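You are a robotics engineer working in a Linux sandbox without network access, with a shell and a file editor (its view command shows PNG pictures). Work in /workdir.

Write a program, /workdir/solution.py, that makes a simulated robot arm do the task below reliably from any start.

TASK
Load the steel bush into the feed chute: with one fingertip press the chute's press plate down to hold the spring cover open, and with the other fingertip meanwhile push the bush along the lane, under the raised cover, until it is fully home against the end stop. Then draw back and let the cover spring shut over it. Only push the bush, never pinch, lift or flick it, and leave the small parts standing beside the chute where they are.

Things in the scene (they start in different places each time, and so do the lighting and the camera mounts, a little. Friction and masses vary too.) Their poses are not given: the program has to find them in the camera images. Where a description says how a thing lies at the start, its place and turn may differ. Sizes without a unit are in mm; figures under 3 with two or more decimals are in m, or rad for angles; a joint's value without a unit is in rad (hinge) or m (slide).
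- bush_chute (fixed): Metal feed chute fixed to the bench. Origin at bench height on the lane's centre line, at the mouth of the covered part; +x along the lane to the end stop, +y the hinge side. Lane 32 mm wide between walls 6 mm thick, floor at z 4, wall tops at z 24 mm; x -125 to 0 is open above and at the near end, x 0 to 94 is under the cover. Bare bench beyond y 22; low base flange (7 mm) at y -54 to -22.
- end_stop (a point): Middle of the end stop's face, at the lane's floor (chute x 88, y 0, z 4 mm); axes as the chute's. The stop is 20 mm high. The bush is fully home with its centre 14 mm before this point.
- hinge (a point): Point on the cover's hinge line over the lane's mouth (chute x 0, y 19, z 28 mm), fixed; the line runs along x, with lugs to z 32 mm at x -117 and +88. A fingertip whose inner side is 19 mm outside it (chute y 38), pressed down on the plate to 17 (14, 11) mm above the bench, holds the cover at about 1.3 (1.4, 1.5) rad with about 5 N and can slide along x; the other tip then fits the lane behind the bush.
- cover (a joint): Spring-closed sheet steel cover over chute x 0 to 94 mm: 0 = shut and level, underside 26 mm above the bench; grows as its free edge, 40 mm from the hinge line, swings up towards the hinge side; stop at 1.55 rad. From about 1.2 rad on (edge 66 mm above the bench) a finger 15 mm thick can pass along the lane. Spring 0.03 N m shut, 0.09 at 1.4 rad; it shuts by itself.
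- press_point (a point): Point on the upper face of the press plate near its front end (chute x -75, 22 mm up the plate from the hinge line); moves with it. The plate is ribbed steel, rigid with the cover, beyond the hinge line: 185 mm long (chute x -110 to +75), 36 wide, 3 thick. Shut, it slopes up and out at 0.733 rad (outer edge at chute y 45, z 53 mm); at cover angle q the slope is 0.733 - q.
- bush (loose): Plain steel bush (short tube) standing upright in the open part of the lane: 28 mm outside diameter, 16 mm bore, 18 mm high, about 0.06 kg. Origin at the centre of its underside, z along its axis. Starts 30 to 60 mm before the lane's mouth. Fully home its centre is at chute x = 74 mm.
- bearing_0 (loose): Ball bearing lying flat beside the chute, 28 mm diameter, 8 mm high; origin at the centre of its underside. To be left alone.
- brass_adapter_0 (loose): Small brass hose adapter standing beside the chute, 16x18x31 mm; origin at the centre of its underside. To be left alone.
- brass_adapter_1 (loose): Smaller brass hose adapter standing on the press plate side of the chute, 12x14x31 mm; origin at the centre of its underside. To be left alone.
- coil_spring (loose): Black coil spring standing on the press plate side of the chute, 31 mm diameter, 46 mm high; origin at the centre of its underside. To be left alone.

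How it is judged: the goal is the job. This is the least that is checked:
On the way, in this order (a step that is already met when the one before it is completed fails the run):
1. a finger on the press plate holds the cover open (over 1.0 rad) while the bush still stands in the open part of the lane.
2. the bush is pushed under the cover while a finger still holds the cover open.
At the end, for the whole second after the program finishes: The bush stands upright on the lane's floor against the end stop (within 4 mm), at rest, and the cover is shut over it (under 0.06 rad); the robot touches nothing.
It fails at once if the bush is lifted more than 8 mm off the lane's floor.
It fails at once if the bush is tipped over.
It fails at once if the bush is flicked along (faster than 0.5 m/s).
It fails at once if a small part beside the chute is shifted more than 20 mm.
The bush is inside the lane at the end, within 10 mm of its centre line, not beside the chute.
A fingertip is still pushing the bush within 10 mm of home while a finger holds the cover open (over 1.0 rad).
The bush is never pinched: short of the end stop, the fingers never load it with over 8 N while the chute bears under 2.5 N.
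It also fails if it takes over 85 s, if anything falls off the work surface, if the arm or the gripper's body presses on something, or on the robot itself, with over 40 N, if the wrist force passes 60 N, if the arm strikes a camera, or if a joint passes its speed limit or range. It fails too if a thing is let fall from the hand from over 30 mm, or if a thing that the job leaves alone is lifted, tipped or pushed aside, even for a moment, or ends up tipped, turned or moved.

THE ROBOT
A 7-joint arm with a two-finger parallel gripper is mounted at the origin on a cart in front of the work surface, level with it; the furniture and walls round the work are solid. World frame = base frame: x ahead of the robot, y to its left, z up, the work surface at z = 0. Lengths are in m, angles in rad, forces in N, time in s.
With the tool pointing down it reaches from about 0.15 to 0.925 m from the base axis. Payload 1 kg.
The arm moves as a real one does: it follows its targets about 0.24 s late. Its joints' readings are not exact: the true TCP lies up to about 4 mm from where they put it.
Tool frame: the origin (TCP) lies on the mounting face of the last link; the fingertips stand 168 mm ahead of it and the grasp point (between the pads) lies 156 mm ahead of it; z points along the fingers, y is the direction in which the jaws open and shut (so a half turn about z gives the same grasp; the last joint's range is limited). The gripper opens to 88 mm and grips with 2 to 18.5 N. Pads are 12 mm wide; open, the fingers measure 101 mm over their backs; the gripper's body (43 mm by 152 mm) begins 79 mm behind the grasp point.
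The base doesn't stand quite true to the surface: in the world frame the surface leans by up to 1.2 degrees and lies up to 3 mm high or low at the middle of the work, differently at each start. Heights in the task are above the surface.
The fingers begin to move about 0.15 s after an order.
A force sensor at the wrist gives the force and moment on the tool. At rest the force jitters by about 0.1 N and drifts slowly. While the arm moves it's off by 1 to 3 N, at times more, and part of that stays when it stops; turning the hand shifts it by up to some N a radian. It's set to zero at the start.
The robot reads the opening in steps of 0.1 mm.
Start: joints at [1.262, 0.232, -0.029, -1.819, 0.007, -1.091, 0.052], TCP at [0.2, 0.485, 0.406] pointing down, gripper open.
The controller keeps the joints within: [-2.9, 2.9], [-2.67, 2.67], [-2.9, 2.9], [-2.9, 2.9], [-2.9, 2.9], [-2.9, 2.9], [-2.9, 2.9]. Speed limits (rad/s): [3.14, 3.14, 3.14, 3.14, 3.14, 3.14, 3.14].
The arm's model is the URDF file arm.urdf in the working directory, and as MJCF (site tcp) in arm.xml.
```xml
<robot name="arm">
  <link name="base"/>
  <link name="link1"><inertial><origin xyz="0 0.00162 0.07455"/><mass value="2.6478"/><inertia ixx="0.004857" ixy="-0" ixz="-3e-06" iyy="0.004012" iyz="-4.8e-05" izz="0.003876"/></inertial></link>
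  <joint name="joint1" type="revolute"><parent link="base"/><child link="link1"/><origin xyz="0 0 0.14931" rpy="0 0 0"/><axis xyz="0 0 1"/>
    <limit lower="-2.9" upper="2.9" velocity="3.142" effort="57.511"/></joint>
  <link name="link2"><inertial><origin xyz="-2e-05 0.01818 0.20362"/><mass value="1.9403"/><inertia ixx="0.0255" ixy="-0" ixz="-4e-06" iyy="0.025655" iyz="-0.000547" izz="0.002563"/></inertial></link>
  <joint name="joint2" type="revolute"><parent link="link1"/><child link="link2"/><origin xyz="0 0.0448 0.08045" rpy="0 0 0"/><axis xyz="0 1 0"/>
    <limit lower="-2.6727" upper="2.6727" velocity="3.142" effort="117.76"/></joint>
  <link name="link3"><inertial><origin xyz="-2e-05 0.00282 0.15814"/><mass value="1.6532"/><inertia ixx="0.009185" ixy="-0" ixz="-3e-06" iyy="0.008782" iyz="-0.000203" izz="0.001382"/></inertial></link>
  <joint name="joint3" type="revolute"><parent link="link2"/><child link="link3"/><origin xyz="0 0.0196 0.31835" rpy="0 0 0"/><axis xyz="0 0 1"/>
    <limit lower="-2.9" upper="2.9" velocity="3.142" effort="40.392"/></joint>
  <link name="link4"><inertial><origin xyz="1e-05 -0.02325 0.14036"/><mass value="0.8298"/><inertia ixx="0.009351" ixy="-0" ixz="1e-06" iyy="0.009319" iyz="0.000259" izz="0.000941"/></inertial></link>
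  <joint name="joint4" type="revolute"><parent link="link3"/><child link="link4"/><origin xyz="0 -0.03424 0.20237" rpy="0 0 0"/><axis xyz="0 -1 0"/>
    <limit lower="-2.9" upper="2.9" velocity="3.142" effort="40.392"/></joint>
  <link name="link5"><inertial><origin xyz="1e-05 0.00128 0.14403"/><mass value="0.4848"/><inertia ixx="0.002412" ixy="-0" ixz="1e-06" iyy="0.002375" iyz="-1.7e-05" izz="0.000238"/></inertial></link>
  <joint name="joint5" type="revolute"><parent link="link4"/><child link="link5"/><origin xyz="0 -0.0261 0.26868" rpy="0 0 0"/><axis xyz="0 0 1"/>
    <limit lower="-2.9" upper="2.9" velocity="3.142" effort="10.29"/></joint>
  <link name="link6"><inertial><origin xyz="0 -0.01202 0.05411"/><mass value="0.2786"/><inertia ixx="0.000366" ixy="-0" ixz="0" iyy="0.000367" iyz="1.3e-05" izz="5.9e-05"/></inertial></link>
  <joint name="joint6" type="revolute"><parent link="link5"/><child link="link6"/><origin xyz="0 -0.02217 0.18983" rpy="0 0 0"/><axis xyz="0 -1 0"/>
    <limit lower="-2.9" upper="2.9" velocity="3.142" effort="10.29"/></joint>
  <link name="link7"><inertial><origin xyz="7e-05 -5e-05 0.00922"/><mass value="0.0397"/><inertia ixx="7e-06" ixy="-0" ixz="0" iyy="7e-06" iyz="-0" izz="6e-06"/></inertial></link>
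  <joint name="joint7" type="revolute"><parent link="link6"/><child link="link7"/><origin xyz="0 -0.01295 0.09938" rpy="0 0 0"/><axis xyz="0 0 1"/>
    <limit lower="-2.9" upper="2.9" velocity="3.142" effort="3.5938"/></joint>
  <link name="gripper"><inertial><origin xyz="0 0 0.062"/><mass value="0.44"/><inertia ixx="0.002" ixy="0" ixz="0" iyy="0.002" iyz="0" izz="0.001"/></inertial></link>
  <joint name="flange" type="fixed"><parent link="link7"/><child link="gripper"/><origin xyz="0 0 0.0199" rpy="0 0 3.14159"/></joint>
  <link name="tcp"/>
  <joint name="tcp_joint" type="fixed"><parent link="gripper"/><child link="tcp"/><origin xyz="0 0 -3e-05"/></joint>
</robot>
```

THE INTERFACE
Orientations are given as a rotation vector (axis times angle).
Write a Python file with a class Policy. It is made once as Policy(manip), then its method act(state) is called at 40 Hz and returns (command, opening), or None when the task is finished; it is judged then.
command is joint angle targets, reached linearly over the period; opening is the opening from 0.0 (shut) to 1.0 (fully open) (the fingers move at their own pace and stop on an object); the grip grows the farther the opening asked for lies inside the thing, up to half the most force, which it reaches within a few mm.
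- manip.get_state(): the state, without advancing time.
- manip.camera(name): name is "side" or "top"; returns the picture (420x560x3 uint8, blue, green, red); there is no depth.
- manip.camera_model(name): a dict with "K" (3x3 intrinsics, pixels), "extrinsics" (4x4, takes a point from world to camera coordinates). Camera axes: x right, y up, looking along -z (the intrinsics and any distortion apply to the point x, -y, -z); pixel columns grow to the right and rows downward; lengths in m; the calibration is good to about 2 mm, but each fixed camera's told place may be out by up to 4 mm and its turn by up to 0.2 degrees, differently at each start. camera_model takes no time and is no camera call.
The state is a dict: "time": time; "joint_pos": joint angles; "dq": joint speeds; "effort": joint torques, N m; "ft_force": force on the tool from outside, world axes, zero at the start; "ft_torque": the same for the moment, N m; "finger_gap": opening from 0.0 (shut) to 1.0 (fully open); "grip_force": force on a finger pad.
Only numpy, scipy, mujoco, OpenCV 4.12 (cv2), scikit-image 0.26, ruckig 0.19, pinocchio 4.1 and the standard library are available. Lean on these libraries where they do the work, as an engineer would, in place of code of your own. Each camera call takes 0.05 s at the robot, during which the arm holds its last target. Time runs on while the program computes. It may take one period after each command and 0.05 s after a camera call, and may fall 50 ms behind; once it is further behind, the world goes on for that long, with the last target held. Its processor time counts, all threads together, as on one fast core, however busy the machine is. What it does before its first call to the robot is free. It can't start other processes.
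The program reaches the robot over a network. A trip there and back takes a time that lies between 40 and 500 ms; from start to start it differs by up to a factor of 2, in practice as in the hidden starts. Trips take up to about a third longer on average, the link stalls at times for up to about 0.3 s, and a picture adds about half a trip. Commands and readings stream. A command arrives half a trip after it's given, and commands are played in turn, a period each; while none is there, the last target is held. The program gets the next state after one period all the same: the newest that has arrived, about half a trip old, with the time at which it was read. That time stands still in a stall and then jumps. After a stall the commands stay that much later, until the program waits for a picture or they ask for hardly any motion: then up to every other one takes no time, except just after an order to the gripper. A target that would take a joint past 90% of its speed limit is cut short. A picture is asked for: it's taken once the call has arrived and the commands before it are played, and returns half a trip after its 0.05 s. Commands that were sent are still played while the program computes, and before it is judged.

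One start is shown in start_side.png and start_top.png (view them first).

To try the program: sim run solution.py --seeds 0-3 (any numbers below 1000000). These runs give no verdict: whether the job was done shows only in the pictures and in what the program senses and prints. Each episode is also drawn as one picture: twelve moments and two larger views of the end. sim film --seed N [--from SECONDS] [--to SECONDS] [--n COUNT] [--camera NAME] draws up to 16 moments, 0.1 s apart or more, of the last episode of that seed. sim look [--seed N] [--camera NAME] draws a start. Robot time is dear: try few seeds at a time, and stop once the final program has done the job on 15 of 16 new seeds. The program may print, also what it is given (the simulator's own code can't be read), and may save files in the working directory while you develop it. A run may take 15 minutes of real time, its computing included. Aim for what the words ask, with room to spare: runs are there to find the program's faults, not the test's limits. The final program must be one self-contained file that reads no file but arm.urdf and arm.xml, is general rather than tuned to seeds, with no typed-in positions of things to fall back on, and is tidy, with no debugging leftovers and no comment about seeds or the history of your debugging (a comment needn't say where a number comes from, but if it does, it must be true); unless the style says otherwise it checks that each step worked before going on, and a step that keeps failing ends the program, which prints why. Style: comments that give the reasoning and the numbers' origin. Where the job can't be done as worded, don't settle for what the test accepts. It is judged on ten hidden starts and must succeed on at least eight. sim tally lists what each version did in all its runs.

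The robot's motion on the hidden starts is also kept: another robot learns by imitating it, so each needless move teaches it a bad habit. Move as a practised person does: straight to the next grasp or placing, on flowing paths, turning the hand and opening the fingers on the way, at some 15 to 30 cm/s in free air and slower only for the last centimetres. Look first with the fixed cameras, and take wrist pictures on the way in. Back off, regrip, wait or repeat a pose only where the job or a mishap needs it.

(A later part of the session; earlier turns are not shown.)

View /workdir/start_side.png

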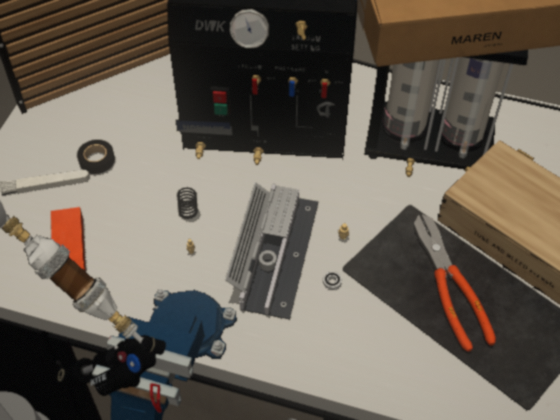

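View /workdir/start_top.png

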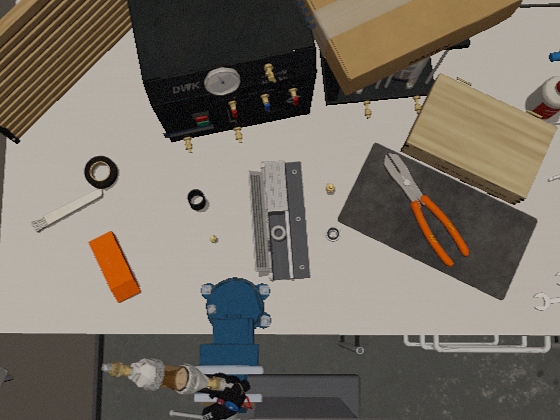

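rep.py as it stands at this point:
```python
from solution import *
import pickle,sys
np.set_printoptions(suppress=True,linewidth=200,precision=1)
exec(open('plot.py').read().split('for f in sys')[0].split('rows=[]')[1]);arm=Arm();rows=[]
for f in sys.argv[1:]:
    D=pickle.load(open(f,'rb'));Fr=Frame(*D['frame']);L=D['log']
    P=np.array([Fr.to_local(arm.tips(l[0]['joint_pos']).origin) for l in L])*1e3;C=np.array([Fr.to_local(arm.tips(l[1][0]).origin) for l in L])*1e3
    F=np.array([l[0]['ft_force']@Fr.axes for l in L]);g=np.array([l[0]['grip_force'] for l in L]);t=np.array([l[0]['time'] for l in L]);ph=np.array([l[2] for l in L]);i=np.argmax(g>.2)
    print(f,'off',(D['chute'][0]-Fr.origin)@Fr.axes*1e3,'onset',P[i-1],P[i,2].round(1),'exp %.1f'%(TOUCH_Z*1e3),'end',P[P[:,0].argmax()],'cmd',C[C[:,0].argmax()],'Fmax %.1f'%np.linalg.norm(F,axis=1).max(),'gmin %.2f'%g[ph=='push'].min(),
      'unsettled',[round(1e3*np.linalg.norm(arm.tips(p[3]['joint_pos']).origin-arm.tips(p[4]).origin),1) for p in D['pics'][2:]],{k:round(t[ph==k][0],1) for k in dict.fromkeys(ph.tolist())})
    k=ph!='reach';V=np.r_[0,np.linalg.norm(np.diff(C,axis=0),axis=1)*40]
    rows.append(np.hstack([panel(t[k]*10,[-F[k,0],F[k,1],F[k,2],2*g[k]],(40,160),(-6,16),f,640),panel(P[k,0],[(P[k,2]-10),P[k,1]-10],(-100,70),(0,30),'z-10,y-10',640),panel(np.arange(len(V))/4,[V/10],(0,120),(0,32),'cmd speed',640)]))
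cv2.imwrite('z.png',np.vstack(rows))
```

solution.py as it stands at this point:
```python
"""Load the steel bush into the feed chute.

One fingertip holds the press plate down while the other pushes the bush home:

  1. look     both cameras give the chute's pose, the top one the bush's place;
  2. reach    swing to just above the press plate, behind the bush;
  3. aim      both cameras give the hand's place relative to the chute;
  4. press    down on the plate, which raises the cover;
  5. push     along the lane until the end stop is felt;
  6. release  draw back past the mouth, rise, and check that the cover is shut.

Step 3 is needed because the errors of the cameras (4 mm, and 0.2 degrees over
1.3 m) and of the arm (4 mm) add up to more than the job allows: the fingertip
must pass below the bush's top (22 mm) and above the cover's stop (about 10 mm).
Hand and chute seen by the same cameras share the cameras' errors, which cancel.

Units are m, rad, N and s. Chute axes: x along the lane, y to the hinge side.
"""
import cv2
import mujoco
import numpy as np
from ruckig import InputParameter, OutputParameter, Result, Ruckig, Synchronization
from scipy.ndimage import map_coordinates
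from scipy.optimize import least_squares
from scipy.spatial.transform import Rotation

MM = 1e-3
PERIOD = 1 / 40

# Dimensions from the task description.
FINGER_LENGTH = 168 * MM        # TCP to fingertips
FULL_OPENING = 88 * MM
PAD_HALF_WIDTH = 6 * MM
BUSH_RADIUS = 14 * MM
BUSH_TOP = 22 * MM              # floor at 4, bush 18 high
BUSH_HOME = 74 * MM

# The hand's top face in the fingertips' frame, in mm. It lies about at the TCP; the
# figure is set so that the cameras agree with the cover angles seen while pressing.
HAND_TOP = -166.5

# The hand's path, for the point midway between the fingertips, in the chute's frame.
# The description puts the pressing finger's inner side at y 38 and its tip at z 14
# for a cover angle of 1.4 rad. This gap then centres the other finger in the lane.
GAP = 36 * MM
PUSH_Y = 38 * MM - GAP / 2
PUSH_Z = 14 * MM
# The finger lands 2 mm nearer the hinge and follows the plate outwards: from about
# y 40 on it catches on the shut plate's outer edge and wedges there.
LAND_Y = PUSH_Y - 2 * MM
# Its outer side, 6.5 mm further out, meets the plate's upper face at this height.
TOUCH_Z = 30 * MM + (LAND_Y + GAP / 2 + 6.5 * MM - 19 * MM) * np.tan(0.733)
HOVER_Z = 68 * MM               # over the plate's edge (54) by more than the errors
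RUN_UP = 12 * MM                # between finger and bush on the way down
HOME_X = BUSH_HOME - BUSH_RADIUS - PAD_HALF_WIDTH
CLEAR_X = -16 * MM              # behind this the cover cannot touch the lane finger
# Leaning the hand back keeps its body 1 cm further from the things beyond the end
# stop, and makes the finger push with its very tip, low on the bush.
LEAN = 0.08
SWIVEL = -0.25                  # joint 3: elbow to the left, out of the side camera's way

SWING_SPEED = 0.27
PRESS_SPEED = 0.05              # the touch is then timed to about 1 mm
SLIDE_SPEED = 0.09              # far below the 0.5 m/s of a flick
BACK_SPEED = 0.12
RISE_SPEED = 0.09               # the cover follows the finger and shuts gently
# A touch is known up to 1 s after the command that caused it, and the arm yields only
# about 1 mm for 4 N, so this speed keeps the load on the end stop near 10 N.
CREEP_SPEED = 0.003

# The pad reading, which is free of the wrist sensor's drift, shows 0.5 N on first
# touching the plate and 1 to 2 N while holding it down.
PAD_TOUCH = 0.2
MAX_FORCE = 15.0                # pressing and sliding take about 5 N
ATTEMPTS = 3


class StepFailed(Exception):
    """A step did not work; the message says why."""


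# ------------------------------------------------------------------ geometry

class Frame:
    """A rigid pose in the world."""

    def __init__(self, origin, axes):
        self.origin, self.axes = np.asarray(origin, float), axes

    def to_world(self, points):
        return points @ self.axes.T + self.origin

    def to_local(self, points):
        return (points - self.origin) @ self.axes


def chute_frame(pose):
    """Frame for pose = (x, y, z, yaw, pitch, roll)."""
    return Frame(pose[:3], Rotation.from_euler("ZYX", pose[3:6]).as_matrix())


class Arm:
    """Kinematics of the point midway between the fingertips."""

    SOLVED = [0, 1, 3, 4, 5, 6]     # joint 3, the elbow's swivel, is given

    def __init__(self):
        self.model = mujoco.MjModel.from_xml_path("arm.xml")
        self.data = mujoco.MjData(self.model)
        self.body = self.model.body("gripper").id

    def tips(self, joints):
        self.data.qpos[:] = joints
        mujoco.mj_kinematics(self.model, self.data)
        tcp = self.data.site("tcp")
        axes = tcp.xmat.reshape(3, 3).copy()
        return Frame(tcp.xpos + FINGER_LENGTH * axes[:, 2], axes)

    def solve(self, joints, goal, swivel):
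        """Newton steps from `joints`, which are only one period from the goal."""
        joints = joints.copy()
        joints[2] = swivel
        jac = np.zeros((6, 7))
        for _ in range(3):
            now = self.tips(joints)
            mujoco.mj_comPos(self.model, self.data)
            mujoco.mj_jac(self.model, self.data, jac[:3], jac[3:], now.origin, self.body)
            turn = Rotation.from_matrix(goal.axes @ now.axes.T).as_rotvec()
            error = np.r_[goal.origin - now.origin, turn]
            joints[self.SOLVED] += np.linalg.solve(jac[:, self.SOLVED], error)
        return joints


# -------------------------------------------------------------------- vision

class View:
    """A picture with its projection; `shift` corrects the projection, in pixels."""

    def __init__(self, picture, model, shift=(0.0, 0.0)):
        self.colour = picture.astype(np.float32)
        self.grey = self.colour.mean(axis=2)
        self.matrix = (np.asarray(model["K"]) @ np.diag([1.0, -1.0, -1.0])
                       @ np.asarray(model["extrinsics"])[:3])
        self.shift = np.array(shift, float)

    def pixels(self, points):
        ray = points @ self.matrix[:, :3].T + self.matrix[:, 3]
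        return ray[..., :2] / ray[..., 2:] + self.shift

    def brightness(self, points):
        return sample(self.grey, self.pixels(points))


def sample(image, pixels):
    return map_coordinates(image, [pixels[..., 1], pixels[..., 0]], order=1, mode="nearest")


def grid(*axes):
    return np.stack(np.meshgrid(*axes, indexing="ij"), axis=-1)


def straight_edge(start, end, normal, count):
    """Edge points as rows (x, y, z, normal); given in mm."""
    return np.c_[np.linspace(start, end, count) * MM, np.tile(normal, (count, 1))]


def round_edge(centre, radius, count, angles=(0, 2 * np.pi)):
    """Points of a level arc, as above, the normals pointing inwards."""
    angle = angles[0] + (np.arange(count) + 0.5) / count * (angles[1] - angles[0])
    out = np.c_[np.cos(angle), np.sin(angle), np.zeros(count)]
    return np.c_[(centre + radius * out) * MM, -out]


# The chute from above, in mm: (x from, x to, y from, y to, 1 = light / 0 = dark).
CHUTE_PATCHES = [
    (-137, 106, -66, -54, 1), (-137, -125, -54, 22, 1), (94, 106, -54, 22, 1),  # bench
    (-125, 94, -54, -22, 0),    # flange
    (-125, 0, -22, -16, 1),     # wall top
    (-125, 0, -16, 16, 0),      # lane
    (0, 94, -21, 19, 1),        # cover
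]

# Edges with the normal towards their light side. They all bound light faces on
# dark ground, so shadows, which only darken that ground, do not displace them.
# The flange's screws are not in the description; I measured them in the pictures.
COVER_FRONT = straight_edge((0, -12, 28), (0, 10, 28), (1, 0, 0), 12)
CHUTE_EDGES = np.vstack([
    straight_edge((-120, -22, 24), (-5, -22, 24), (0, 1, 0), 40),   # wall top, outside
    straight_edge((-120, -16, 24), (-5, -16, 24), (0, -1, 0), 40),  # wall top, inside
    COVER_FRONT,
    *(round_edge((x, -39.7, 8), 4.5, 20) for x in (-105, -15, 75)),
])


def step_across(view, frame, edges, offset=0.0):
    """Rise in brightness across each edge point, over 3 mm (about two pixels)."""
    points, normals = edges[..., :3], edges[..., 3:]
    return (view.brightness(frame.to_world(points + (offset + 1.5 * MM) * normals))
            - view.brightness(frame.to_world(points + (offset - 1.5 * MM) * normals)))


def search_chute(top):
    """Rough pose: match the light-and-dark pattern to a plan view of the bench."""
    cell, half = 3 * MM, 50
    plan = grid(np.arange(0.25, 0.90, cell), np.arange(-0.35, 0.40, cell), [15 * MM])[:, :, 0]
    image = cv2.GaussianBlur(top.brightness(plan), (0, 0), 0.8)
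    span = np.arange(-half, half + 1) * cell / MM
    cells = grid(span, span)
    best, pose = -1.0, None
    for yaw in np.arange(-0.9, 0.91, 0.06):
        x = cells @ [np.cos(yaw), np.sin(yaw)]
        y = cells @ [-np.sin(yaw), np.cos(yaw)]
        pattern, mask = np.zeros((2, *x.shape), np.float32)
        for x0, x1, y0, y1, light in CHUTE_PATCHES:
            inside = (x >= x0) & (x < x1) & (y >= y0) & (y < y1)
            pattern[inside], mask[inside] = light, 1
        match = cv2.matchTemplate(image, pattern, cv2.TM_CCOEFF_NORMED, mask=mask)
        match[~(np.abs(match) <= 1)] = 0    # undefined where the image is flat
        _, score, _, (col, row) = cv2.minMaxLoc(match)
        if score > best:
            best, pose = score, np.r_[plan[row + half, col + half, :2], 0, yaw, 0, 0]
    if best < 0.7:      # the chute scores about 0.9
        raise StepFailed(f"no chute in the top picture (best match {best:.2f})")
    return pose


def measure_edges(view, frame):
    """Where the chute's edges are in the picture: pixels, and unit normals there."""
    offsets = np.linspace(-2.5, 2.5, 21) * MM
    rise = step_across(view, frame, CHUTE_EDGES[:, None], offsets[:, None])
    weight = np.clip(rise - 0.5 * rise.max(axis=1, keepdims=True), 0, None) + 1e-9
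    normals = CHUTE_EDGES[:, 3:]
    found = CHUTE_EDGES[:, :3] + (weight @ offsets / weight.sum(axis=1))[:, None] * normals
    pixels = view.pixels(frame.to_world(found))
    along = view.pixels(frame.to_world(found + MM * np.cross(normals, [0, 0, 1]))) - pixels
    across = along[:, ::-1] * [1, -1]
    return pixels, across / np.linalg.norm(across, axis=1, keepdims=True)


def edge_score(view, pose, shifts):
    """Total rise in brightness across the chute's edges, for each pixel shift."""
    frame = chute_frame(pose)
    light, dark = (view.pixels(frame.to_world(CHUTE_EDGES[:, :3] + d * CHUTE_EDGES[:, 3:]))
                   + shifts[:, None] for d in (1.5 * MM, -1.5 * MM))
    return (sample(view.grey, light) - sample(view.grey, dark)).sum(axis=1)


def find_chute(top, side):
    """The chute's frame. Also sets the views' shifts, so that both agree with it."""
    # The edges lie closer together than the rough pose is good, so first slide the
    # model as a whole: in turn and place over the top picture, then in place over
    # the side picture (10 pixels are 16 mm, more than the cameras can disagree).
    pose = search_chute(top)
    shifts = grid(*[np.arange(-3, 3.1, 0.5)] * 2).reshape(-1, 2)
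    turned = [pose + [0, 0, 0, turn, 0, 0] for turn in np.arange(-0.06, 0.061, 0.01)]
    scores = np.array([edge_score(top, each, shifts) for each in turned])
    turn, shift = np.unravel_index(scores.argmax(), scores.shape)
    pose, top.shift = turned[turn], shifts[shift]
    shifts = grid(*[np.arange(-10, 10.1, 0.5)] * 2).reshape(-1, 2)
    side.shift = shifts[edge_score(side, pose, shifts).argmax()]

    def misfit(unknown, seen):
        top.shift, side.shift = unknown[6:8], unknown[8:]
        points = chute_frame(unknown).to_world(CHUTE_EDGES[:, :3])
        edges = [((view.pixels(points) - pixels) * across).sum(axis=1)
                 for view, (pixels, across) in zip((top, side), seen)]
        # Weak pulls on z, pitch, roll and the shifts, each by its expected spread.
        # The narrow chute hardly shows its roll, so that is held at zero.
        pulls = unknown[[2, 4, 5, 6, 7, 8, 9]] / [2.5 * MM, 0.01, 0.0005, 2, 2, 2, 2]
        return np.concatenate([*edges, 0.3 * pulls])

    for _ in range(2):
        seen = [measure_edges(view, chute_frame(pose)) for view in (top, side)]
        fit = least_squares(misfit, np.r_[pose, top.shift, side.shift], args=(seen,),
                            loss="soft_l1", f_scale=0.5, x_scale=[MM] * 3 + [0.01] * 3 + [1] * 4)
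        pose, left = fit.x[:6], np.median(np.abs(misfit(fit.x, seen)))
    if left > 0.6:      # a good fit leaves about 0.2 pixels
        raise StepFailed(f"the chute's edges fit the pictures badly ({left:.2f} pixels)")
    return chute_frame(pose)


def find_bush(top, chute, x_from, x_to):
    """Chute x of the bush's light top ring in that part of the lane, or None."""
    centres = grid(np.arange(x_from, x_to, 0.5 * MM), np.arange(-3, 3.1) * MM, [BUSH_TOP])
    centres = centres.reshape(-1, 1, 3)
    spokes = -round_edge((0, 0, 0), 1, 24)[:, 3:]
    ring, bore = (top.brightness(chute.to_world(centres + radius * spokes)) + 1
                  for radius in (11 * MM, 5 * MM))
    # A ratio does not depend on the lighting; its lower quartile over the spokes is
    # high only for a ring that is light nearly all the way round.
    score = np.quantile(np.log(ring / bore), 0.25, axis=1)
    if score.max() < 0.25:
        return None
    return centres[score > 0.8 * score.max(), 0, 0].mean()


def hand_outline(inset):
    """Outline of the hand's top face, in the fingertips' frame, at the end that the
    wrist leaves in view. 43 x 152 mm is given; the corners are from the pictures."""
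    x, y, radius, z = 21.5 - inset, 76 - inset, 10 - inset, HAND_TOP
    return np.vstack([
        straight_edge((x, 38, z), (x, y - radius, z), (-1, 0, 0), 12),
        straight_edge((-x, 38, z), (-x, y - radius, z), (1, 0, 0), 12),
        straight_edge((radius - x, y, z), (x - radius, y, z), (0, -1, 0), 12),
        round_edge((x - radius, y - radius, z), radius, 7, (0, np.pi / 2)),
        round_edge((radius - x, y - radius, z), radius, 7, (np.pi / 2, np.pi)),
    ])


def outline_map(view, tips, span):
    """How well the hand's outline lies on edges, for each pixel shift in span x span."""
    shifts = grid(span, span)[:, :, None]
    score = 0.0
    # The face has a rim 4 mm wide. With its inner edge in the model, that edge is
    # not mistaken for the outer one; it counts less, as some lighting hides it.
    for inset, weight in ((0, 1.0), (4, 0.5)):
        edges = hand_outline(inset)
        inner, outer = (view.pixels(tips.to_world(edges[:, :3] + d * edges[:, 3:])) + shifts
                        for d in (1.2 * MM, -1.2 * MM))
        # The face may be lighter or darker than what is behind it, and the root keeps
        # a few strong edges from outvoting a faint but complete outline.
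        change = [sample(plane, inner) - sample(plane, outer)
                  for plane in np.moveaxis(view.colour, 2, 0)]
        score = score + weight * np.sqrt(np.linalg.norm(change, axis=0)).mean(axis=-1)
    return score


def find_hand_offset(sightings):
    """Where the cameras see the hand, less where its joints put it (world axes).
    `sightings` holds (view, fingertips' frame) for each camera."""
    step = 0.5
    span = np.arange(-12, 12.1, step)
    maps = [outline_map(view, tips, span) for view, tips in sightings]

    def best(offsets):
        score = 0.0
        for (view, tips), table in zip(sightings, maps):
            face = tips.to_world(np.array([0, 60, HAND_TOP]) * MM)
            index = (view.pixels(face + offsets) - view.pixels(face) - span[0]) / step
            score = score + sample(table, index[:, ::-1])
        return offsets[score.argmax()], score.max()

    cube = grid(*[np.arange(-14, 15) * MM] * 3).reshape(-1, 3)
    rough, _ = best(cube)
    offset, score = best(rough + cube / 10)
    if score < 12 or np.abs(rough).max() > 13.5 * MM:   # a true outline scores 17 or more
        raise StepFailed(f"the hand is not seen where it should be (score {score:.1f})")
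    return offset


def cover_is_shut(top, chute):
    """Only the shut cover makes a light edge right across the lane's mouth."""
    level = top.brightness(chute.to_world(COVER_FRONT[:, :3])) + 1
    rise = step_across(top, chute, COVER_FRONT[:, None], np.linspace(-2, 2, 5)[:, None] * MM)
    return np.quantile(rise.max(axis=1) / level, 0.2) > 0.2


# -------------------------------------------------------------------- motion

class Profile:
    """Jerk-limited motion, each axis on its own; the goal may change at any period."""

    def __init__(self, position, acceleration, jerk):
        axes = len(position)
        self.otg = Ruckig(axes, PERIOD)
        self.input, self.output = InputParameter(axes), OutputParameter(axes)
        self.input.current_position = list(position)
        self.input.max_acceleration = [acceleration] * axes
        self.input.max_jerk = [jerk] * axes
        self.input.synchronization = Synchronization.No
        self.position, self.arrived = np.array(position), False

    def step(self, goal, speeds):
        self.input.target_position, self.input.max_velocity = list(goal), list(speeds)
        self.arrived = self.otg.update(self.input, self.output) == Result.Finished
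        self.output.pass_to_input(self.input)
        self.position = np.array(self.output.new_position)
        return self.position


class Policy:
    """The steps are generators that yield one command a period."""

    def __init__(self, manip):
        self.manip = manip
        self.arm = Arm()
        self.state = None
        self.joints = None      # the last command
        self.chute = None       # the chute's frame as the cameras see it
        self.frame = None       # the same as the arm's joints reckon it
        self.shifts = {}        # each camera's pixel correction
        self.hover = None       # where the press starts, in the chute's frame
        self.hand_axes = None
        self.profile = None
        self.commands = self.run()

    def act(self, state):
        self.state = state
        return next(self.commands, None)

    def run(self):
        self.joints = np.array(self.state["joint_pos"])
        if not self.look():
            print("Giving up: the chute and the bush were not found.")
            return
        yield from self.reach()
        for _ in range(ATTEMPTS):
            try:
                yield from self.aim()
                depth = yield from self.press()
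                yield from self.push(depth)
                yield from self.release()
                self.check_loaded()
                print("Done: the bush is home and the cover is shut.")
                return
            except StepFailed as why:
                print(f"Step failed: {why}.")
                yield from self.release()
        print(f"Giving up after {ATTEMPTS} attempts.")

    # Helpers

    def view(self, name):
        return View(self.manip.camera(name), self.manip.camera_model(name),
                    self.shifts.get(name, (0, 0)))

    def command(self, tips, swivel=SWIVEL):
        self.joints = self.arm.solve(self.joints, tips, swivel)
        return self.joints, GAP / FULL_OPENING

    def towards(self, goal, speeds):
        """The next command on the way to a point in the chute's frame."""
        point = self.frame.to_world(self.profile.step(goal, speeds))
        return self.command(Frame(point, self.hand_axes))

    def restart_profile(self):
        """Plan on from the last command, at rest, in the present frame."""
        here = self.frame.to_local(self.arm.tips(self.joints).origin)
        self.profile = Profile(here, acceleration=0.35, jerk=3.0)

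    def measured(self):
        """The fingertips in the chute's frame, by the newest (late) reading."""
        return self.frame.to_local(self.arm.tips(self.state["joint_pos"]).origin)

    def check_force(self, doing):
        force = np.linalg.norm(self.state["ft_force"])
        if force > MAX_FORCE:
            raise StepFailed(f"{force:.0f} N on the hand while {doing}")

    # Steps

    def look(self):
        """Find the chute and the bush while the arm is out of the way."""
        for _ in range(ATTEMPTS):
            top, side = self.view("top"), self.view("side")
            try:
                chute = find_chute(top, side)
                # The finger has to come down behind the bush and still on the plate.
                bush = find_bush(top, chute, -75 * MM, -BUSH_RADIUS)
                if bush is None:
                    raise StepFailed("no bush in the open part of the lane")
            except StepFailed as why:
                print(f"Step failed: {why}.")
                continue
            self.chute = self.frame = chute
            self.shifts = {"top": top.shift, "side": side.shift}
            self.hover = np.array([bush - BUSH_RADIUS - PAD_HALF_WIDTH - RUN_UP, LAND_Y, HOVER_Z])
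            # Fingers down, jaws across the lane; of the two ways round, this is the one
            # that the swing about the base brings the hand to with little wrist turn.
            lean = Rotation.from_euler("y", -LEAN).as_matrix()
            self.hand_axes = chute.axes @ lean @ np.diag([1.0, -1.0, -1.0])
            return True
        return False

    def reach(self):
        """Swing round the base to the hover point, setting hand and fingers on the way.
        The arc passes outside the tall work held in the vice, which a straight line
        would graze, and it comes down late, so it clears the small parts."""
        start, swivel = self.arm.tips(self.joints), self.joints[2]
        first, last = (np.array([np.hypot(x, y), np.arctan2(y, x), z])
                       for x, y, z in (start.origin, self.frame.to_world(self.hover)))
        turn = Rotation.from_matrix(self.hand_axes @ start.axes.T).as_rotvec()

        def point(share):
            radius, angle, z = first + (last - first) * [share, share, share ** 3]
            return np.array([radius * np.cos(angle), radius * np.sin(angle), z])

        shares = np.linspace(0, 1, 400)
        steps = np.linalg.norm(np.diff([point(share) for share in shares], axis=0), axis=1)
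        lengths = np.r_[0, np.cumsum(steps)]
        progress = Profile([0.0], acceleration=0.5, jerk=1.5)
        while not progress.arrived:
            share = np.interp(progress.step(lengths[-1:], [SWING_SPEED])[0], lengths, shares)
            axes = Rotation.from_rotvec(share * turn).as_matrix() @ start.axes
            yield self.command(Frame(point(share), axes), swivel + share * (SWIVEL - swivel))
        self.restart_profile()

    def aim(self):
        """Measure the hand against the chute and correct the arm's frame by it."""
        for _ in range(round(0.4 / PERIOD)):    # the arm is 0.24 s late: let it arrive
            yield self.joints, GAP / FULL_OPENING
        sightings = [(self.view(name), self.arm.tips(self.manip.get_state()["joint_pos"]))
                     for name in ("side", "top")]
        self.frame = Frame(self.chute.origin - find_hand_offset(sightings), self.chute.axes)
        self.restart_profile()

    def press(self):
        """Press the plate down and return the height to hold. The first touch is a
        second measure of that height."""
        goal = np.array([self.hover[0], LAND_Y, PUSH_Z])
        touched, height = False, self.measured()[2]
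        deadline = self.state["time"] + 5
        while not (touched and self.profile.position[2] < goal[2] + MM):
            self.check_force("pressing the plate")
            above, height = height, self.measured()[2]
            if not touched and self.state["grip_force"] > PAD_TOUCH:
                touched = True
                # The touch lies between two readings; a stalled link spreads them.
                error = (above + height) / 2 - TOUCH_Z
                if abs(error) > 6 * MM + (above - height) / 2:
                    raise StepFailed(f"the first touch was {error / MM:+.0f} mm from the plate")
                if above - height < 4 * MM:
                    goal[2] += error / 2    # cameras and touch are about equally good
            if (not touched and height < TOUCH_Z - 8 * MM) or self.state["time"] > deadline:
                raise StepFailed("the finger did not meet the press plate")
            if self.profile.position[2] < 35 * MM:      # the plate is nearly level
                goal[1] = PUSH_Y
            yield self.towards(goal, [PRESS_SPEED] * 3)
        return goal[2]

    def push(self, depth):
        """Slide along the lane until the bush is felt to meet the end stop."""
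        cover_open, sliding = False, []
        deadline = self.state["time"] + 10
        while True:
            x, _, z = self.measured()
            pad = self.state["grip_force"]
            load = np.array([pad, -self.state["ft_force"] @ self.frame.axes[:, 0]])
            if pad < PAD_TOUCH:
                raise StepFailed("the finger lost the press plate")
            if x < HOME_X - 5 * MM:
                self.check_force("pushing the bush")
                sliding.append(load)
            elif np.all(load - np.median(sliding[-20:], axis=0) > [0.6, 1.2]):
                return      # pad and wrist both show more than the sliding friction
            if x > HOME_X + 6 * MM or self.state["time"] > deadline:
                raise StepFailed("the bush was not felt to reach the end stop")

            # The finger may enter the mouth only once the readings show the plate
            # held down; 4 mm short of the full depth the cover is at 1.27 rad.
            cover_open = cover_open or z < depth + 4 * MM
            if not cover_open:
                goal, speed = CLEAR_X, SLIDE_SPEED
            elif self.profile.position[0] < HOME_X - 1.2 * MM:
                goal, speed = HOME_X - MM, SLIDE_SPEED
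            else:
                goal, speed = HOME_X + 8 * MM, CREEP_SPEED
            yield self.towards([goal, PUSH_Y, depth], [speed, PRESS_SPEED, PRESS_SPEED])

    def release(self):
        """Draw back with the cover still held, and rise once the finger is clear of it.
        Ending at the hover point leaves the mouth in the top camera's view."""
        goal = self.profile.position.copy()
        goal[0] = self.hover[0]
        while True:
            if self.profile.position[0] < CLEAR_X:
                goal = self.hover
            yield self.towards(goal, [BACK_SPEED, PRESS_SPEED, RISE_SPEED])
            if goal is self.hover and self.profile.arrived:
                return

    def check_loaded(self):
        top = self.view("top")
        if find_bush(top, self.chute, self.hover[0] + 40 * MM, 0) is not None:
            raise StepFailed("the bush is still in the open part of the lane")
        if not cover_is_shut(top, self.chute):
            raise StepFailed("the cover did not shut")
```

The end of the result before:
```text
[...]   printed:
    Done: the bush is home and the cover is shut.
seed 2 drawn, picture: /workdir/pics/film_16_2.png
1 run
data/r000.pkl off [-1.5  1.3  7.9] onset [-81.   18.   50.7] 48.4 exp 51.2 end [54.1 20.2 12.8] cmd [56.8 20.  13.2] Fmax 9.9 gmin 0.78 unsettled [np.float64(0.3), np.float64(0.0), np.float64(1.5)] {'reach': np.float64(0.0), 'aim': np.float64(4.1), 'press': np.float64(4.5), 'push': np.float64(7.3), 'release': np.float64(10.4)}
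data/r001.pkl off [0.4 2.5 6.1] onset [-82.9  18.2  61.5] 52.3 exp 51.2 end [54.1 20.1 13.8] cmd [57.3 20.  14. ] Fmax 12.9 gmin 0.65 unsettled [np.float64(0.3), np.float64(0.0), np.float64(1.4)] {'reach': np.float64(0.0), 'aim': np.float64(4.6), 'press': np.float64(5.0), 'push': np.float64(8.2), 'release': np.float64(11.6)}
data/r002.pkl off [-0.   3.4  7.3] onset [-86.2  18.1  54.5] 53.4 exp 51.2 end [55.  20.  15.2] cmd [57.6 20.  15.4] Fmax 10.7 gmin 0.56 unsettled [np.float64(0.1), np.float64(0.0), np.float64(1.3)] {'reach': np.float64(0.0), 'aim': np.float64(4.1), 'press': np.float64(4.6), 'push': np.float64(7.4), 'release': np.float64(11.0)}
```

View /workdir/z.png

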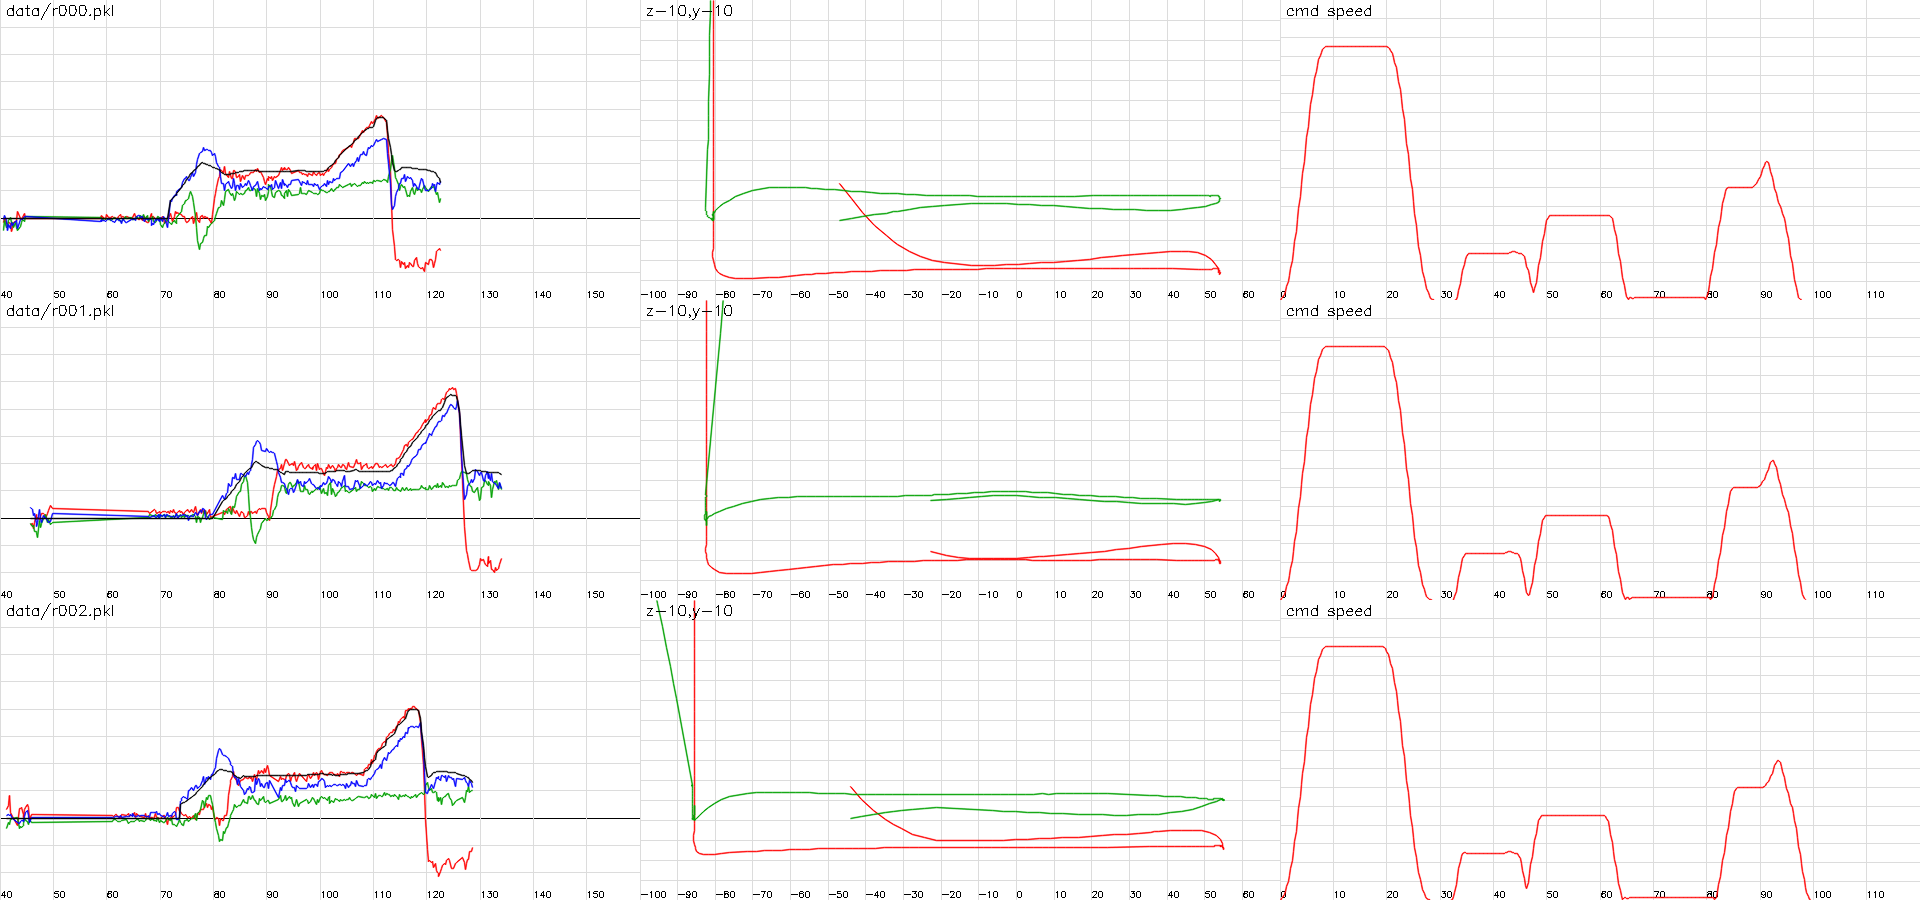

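```bash
cd /workdir; sim film --seed 2 --from 10.5 --to 13.5 --n 12 --camera side; sim film --seed 1 --from 12.5 --to 14.7 --n 12 --camera top; ls -t pics | head -3
```

View /workdir/pics/film_16_2.png

```text
picture: /workdir/pics/part_1_2.png
picture: /workdir/pics/part_2_1.png
part_2_1.png
part_1_2.png
film_16_2.png
```

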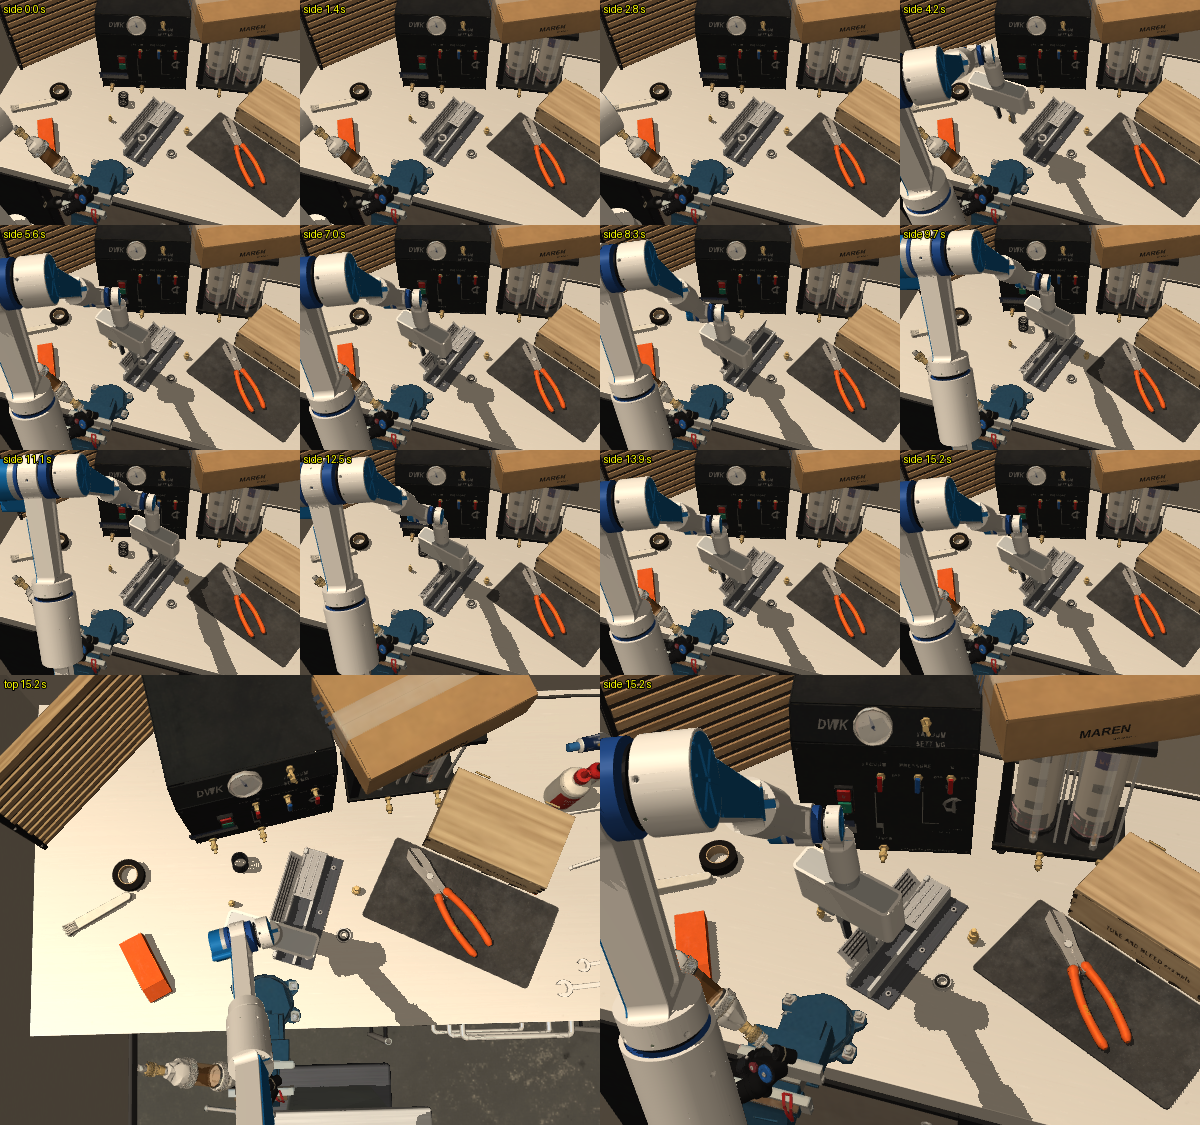

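```bash
cd /workdir; python -c "
import cv2,numpy as np
I=cv2.imread('pics/part_2_1.png');print(I.shape)
H,W=I.shape[:2]
nc=4 if abs(W/4/(H/3)-4/3)<.05 else 3;nr=12//nc;w,h=W//nc,H//nr
L=[cv2.resize(I[r*h+int(.3*h):r*h+int(.7*h),c*w+int(.36*w):c*w+int(.6*w)],(320,400),interpolation=cv2.INTER_CUBIC) for r in range(nr) for c in range(nc)]
cv2.imwrite('z.png',np.vstack([np.hstack(L[:6]),np.hstack(L[6:])]))"
```

View /workdir/z.png

```text
(675, 1200, 3)
```

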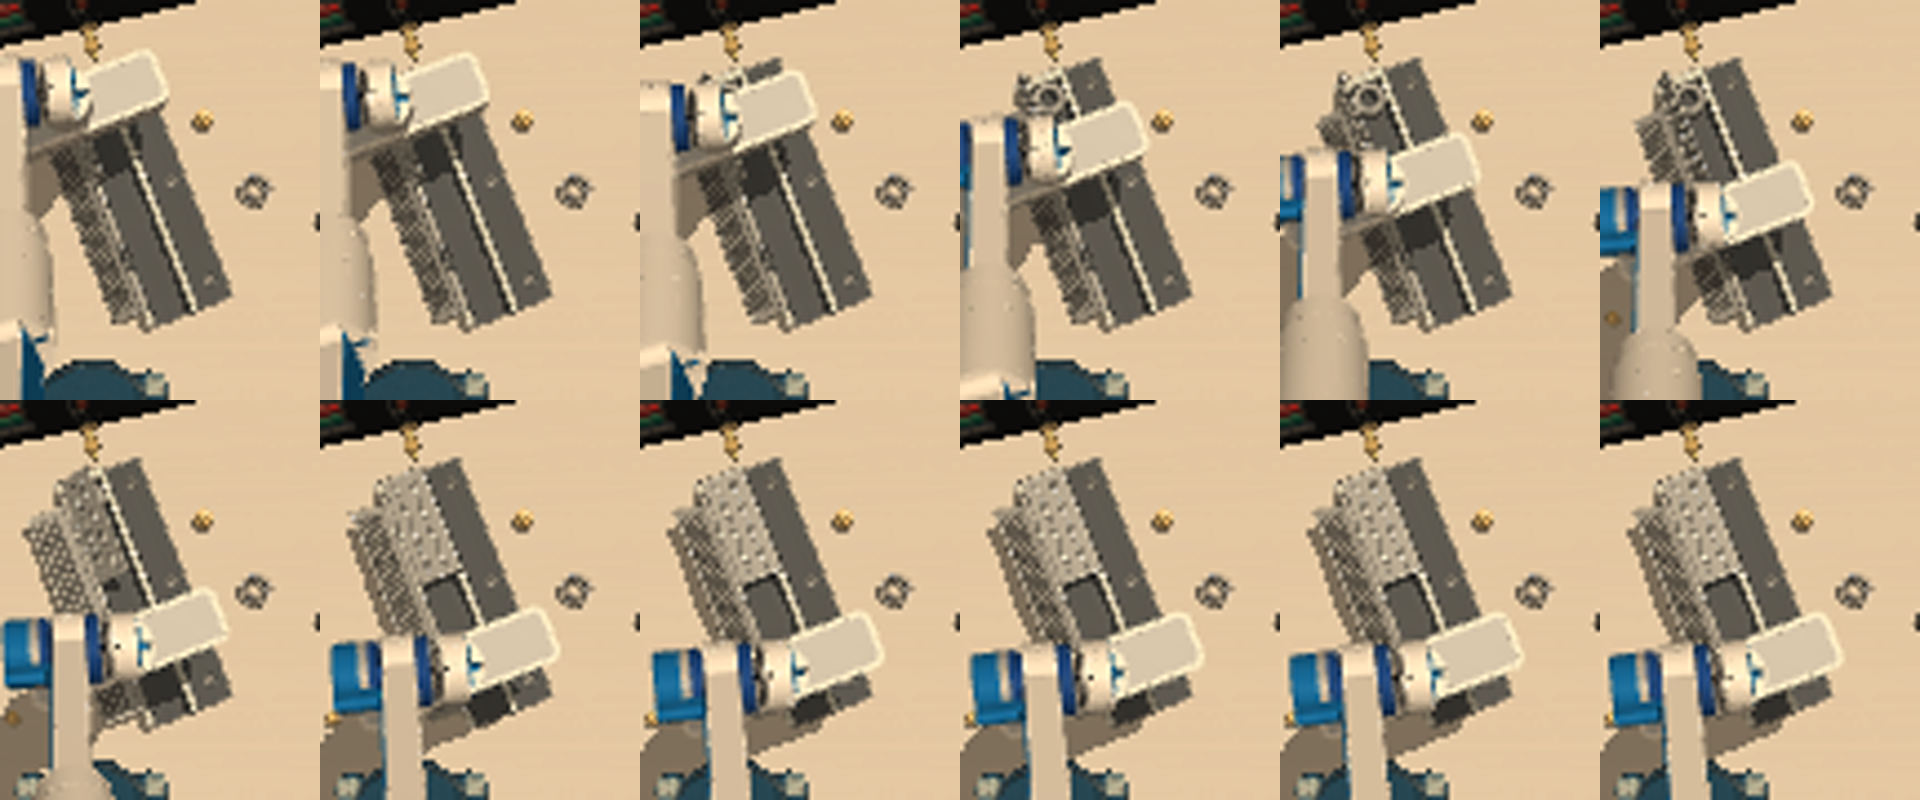

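```bash
cd /workdir; python - <<'E'
s=open('solution.py').read()
def R(a,b):
    global s
    assert s.count(a)==1,a
    s=s.replace(a,b)
R('''        return View(self.manip.camera(name), self.manip.camera_model(name),
                    self.shifts.get(name, (0, 0)))
''','''        """Take a picture. That takes time, so the readings are renewed with it."""
        picture = self.manip.camera(name)
        self.state = self.manip.get_state()
        return View(picture, self.manip.camera_model(name), self.shifts.get(name, (0, 0)))
''')
R('self.arm.tips(self.manip.get_state()["joint_pos"])','self.arm.tips(self.state["joint_pos"])')
R('''            if pad < PAD_TOUCH:
''','''            if pad < PAD_TOUCH and z < TOUCH_Z - 15 * MM:   # higher up the plate may bounce
''')
R('''                return      # pad and wrist both show more than the sliding friction
''','''                # Pad and wrist both show more than the sliding friction.
                print(f"End stop felt {(x - HOME_X) / MM:+.1f} mm from where it was expected.")
                return
''')
R('''                if above - height < 4 * MM:
''','''                if above - height < 4 * MM:
                    print(f"Press plate felt {error / MM:+.1f} mm from where it was expected.")
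''')
R('''# A touch is known up to 1 s after the command that caused it, and the arm yields only
# about 1 mm for 4 N, so this speed keeps the load on the end stop near 10 N.''','''# A touch is known up to 1 s after the command that caused it, and each mm commanded
# beyond it adds 2 to 4 N, so this speed keeps the load on the end stop under 10 N.''')
R("# Its outer side, 6.5 mm further out, meets the plate's upper face at this height.","# Its outer side, (101 - 88) / 2 mm further out, meets the shut plate's upper face,\n# which rises at 0.733 rad from z 30 over the hinge line (y 19), at this height.")
R("# a true outline scores 17 or more","# a true outline scores about 20")
R("    return offset\n","    return offset\n")
R("# Step" if False else "import cv2\n","import cv2\n")
open('solution.py','w').write(s)
E
python -m pyflakes solution.py 2>/dev/null; awk 'length>100' solution.py; sim run solution.py --seeds 100-105
```

```text
seed 100: ran (14.1 s, 0.28 s of it while the program computed)
  peaks (forces smoothed over 0.04 s; joint_speed as a share of its limit): {'wrist_N': 10.24, 'joint_speed': 0.13}
  printed:
    Press plate felt +0.8 mm from where it was expected.
    End stop felt +0.2 mm from where it was expected.
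    Done: the bush is home and the cover is shut.
seed 101: ran (16.08 s, 0.23 s of it while the program computed)
  peaks (forces smoothed over 0.04 s; joint_speed as a share of its limit): {'wrist_N': 11.98, 'joint_speed': 0.14}
  printed:
    Press plate felt +1.7 mm from where it was expected.
    End stop felt -1.1 mm from where it was expected.
    Done: the bush is home and the cover is shut.
seed 102: ran (15.92 s, 0.34 s of it while the program computed)
  peaks (forces smoothed over 0.04 s; joint_speed as a share of its limit): {'wrist_N': 11.01, 'joint_speed': 0.13}
  printed:
    Press plate felt +0.8 mm from where it was expected.
    End stop felt -0.9 mm from where it was expected.
    Done: the bush is home and the cover is shut.
seed 103: ran (14.88 s, 0.28 s of it while the program computed)
  peaks (forces smoothed over 0.04 s; joint_speed as a share of its limit): {'wrist_N': 9.76, 'joint_speed': 0.15}
  printed:
    Press plate felt +1.4 mm from where it was expected.
    End stop felt +0.9 mm from where it was expected.
    Done: the bush is home and the cover is shut.
seed 104: ran (14.86 s, 0.26 s of it while the program computed)
  peaks (forces smoothed over 0.04 s; joint_speed as a share of its limit): {'wrist_N': 10.39, 'joint_speed': 0.13}
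  printed:
    Press plate felt +0.4 mm from where it was expected.
    End stop felt +1.0 mm from where it was expected.
    Done: the bush is home and the cover is shut.
seed 105: ran (15.67 s, 0.27 s of it while the program computed)
  peaks (forces smoothed over 0.04 s; joint_speed as a share of its limit): {'wrist_N': 12.55, 'joint_speed': 0.13}
  printed:
    Press plate felt +3.4 mm from where it was expected.
    End stop felt -2.0 mm from where it was expected.
    Done: the bush is home and the cover is shut.
seed 100 drawn, picture: /workdir/pics/film_22_100.png
seed 101 drawn, picture: /workdir/pics/film_22_101.png
seed 102 drawn, picture: /workdir/pics/film_22_102.png
seed 103 drawn, picture: /workdir/pics/film_22_103.png
seed 104 drawn, picture: /workdir/pics/film_22_104.png
seed 105 drawn, picture: /workdir/pics/film_22_105.png
6 run
```

```bash
cd /workdir; cat solution.py wrap.txt > dev.py; sim run dev.py --seeds 105; python rep.py data/r003.pkl; cat > dbg.py <<'E'
from solution import *
import pickle,sys
arm=Arm();rows=[]
for f in sys.argv[1:]:
    D=pickle.load(open(f,'rb'));P=D['pics'];T,S=[View(p[1],p[2]) for p in P[:2]];c=find_chute(T,S);L=[]
    print(c.origin,np.degrees(Rotation.from_matrix(c.axes).as_euler('ZYX')).round(2),T.shift,S.shift)
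    sg=[(View(p[1],p[2],v.shift),arm.tips(p[3]['joint_pos'])) for p,v in zip(P[2:4],(S,T))];o=find_hand_offset(sg)
    for v,tp in sg:
        G=grid(np.arange(.04,-.04,-.0002),np.arange(.0,.1,.0002),[HAND_TOP*1e-3])[:,:,0]
        u=v.pixels(tp.to_world(G)+o).astype('f4');I=cv2.remap(v.colour,u[...,0],u[...,1],cv2.INTER_CUBIC)
        for x,y in np.r_[hand_outline(0),hand_outline(4)][:,:2]: cv2.circle(I,(int(y/.0002),int((.04-x)/.0002)),1,(0,0,255),-1)
        L.append(I)
    M=[]
    for v in(S,T):
        G=grid(np.arange(.04,-.06,-.00025),np.arange(-.14,.11,.00025),[.015])[:,:,0][...,[1,0,2]]
        u=v.pixels(c.to_world(G)).astype('f4');I=cv2.remap(v.colour,u[...,0],u[...,1],cv2.INTER_CUBIC)
        for e in v.pixels(c.to_world(CHUTE_EDGES[:,:3])):
            i,j=np.unravel_index(((u-e)**2).sum(-1).argmin(),u.shape[:2]);cv2.circle(I,(int(j),int(i)),1,(0,0,255),-1)
        M.append(I[:400,:1000])
    rows+=[np.hstack(L)[:400,:1000]]+M
cv2.imwrite('z2.png',np.vstack(rows).clip(0,255).astype('u1'))
E
python dbg.py data/r003.pkl
```

View /workdir/z2.png

View /workdir/z.png

```text
seed 105: ran (15.7 s, 0.28 s of it while the program computed)
  peaks (forces smoothed over 0.04 s; joint_speed as a share of its limit): {'wrist_N': 12.49, 'joint_speed': 0.13}
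  printed:
    Press plate felt +3.4 mm from where it was expected.
    End stop felt -1.9 mm from where it was expected.
    Done: the bush is home and the cover is shut.
seed 105 drawn, picture: /workdir/pics/film_23_105.png
1 run
data/r003.pkl off [3.5 2.2 5.5] onset [-79.9  18.1  55.2] 54.0 exp 51.2 end [52.3 20.  15.4] cmd [55.9 20.  15.7] Fmax 12.4 gmin 0.62 unsettled [np.float64(0.2), np.float64(0.0), np.float64(1.2)] {'reach': np.float64(0.0), 'aim': np.float64(4.4), 'press': np.float64(4.9), 'push': np.float64(8.2), 'release': np.float64(11.1)}
[0.56080917 0.09064904 0.00410326] [ 0.15 -0.39 -0.01] [-3.02695691  0.88122136] [2.66761535 4.12341873]
```

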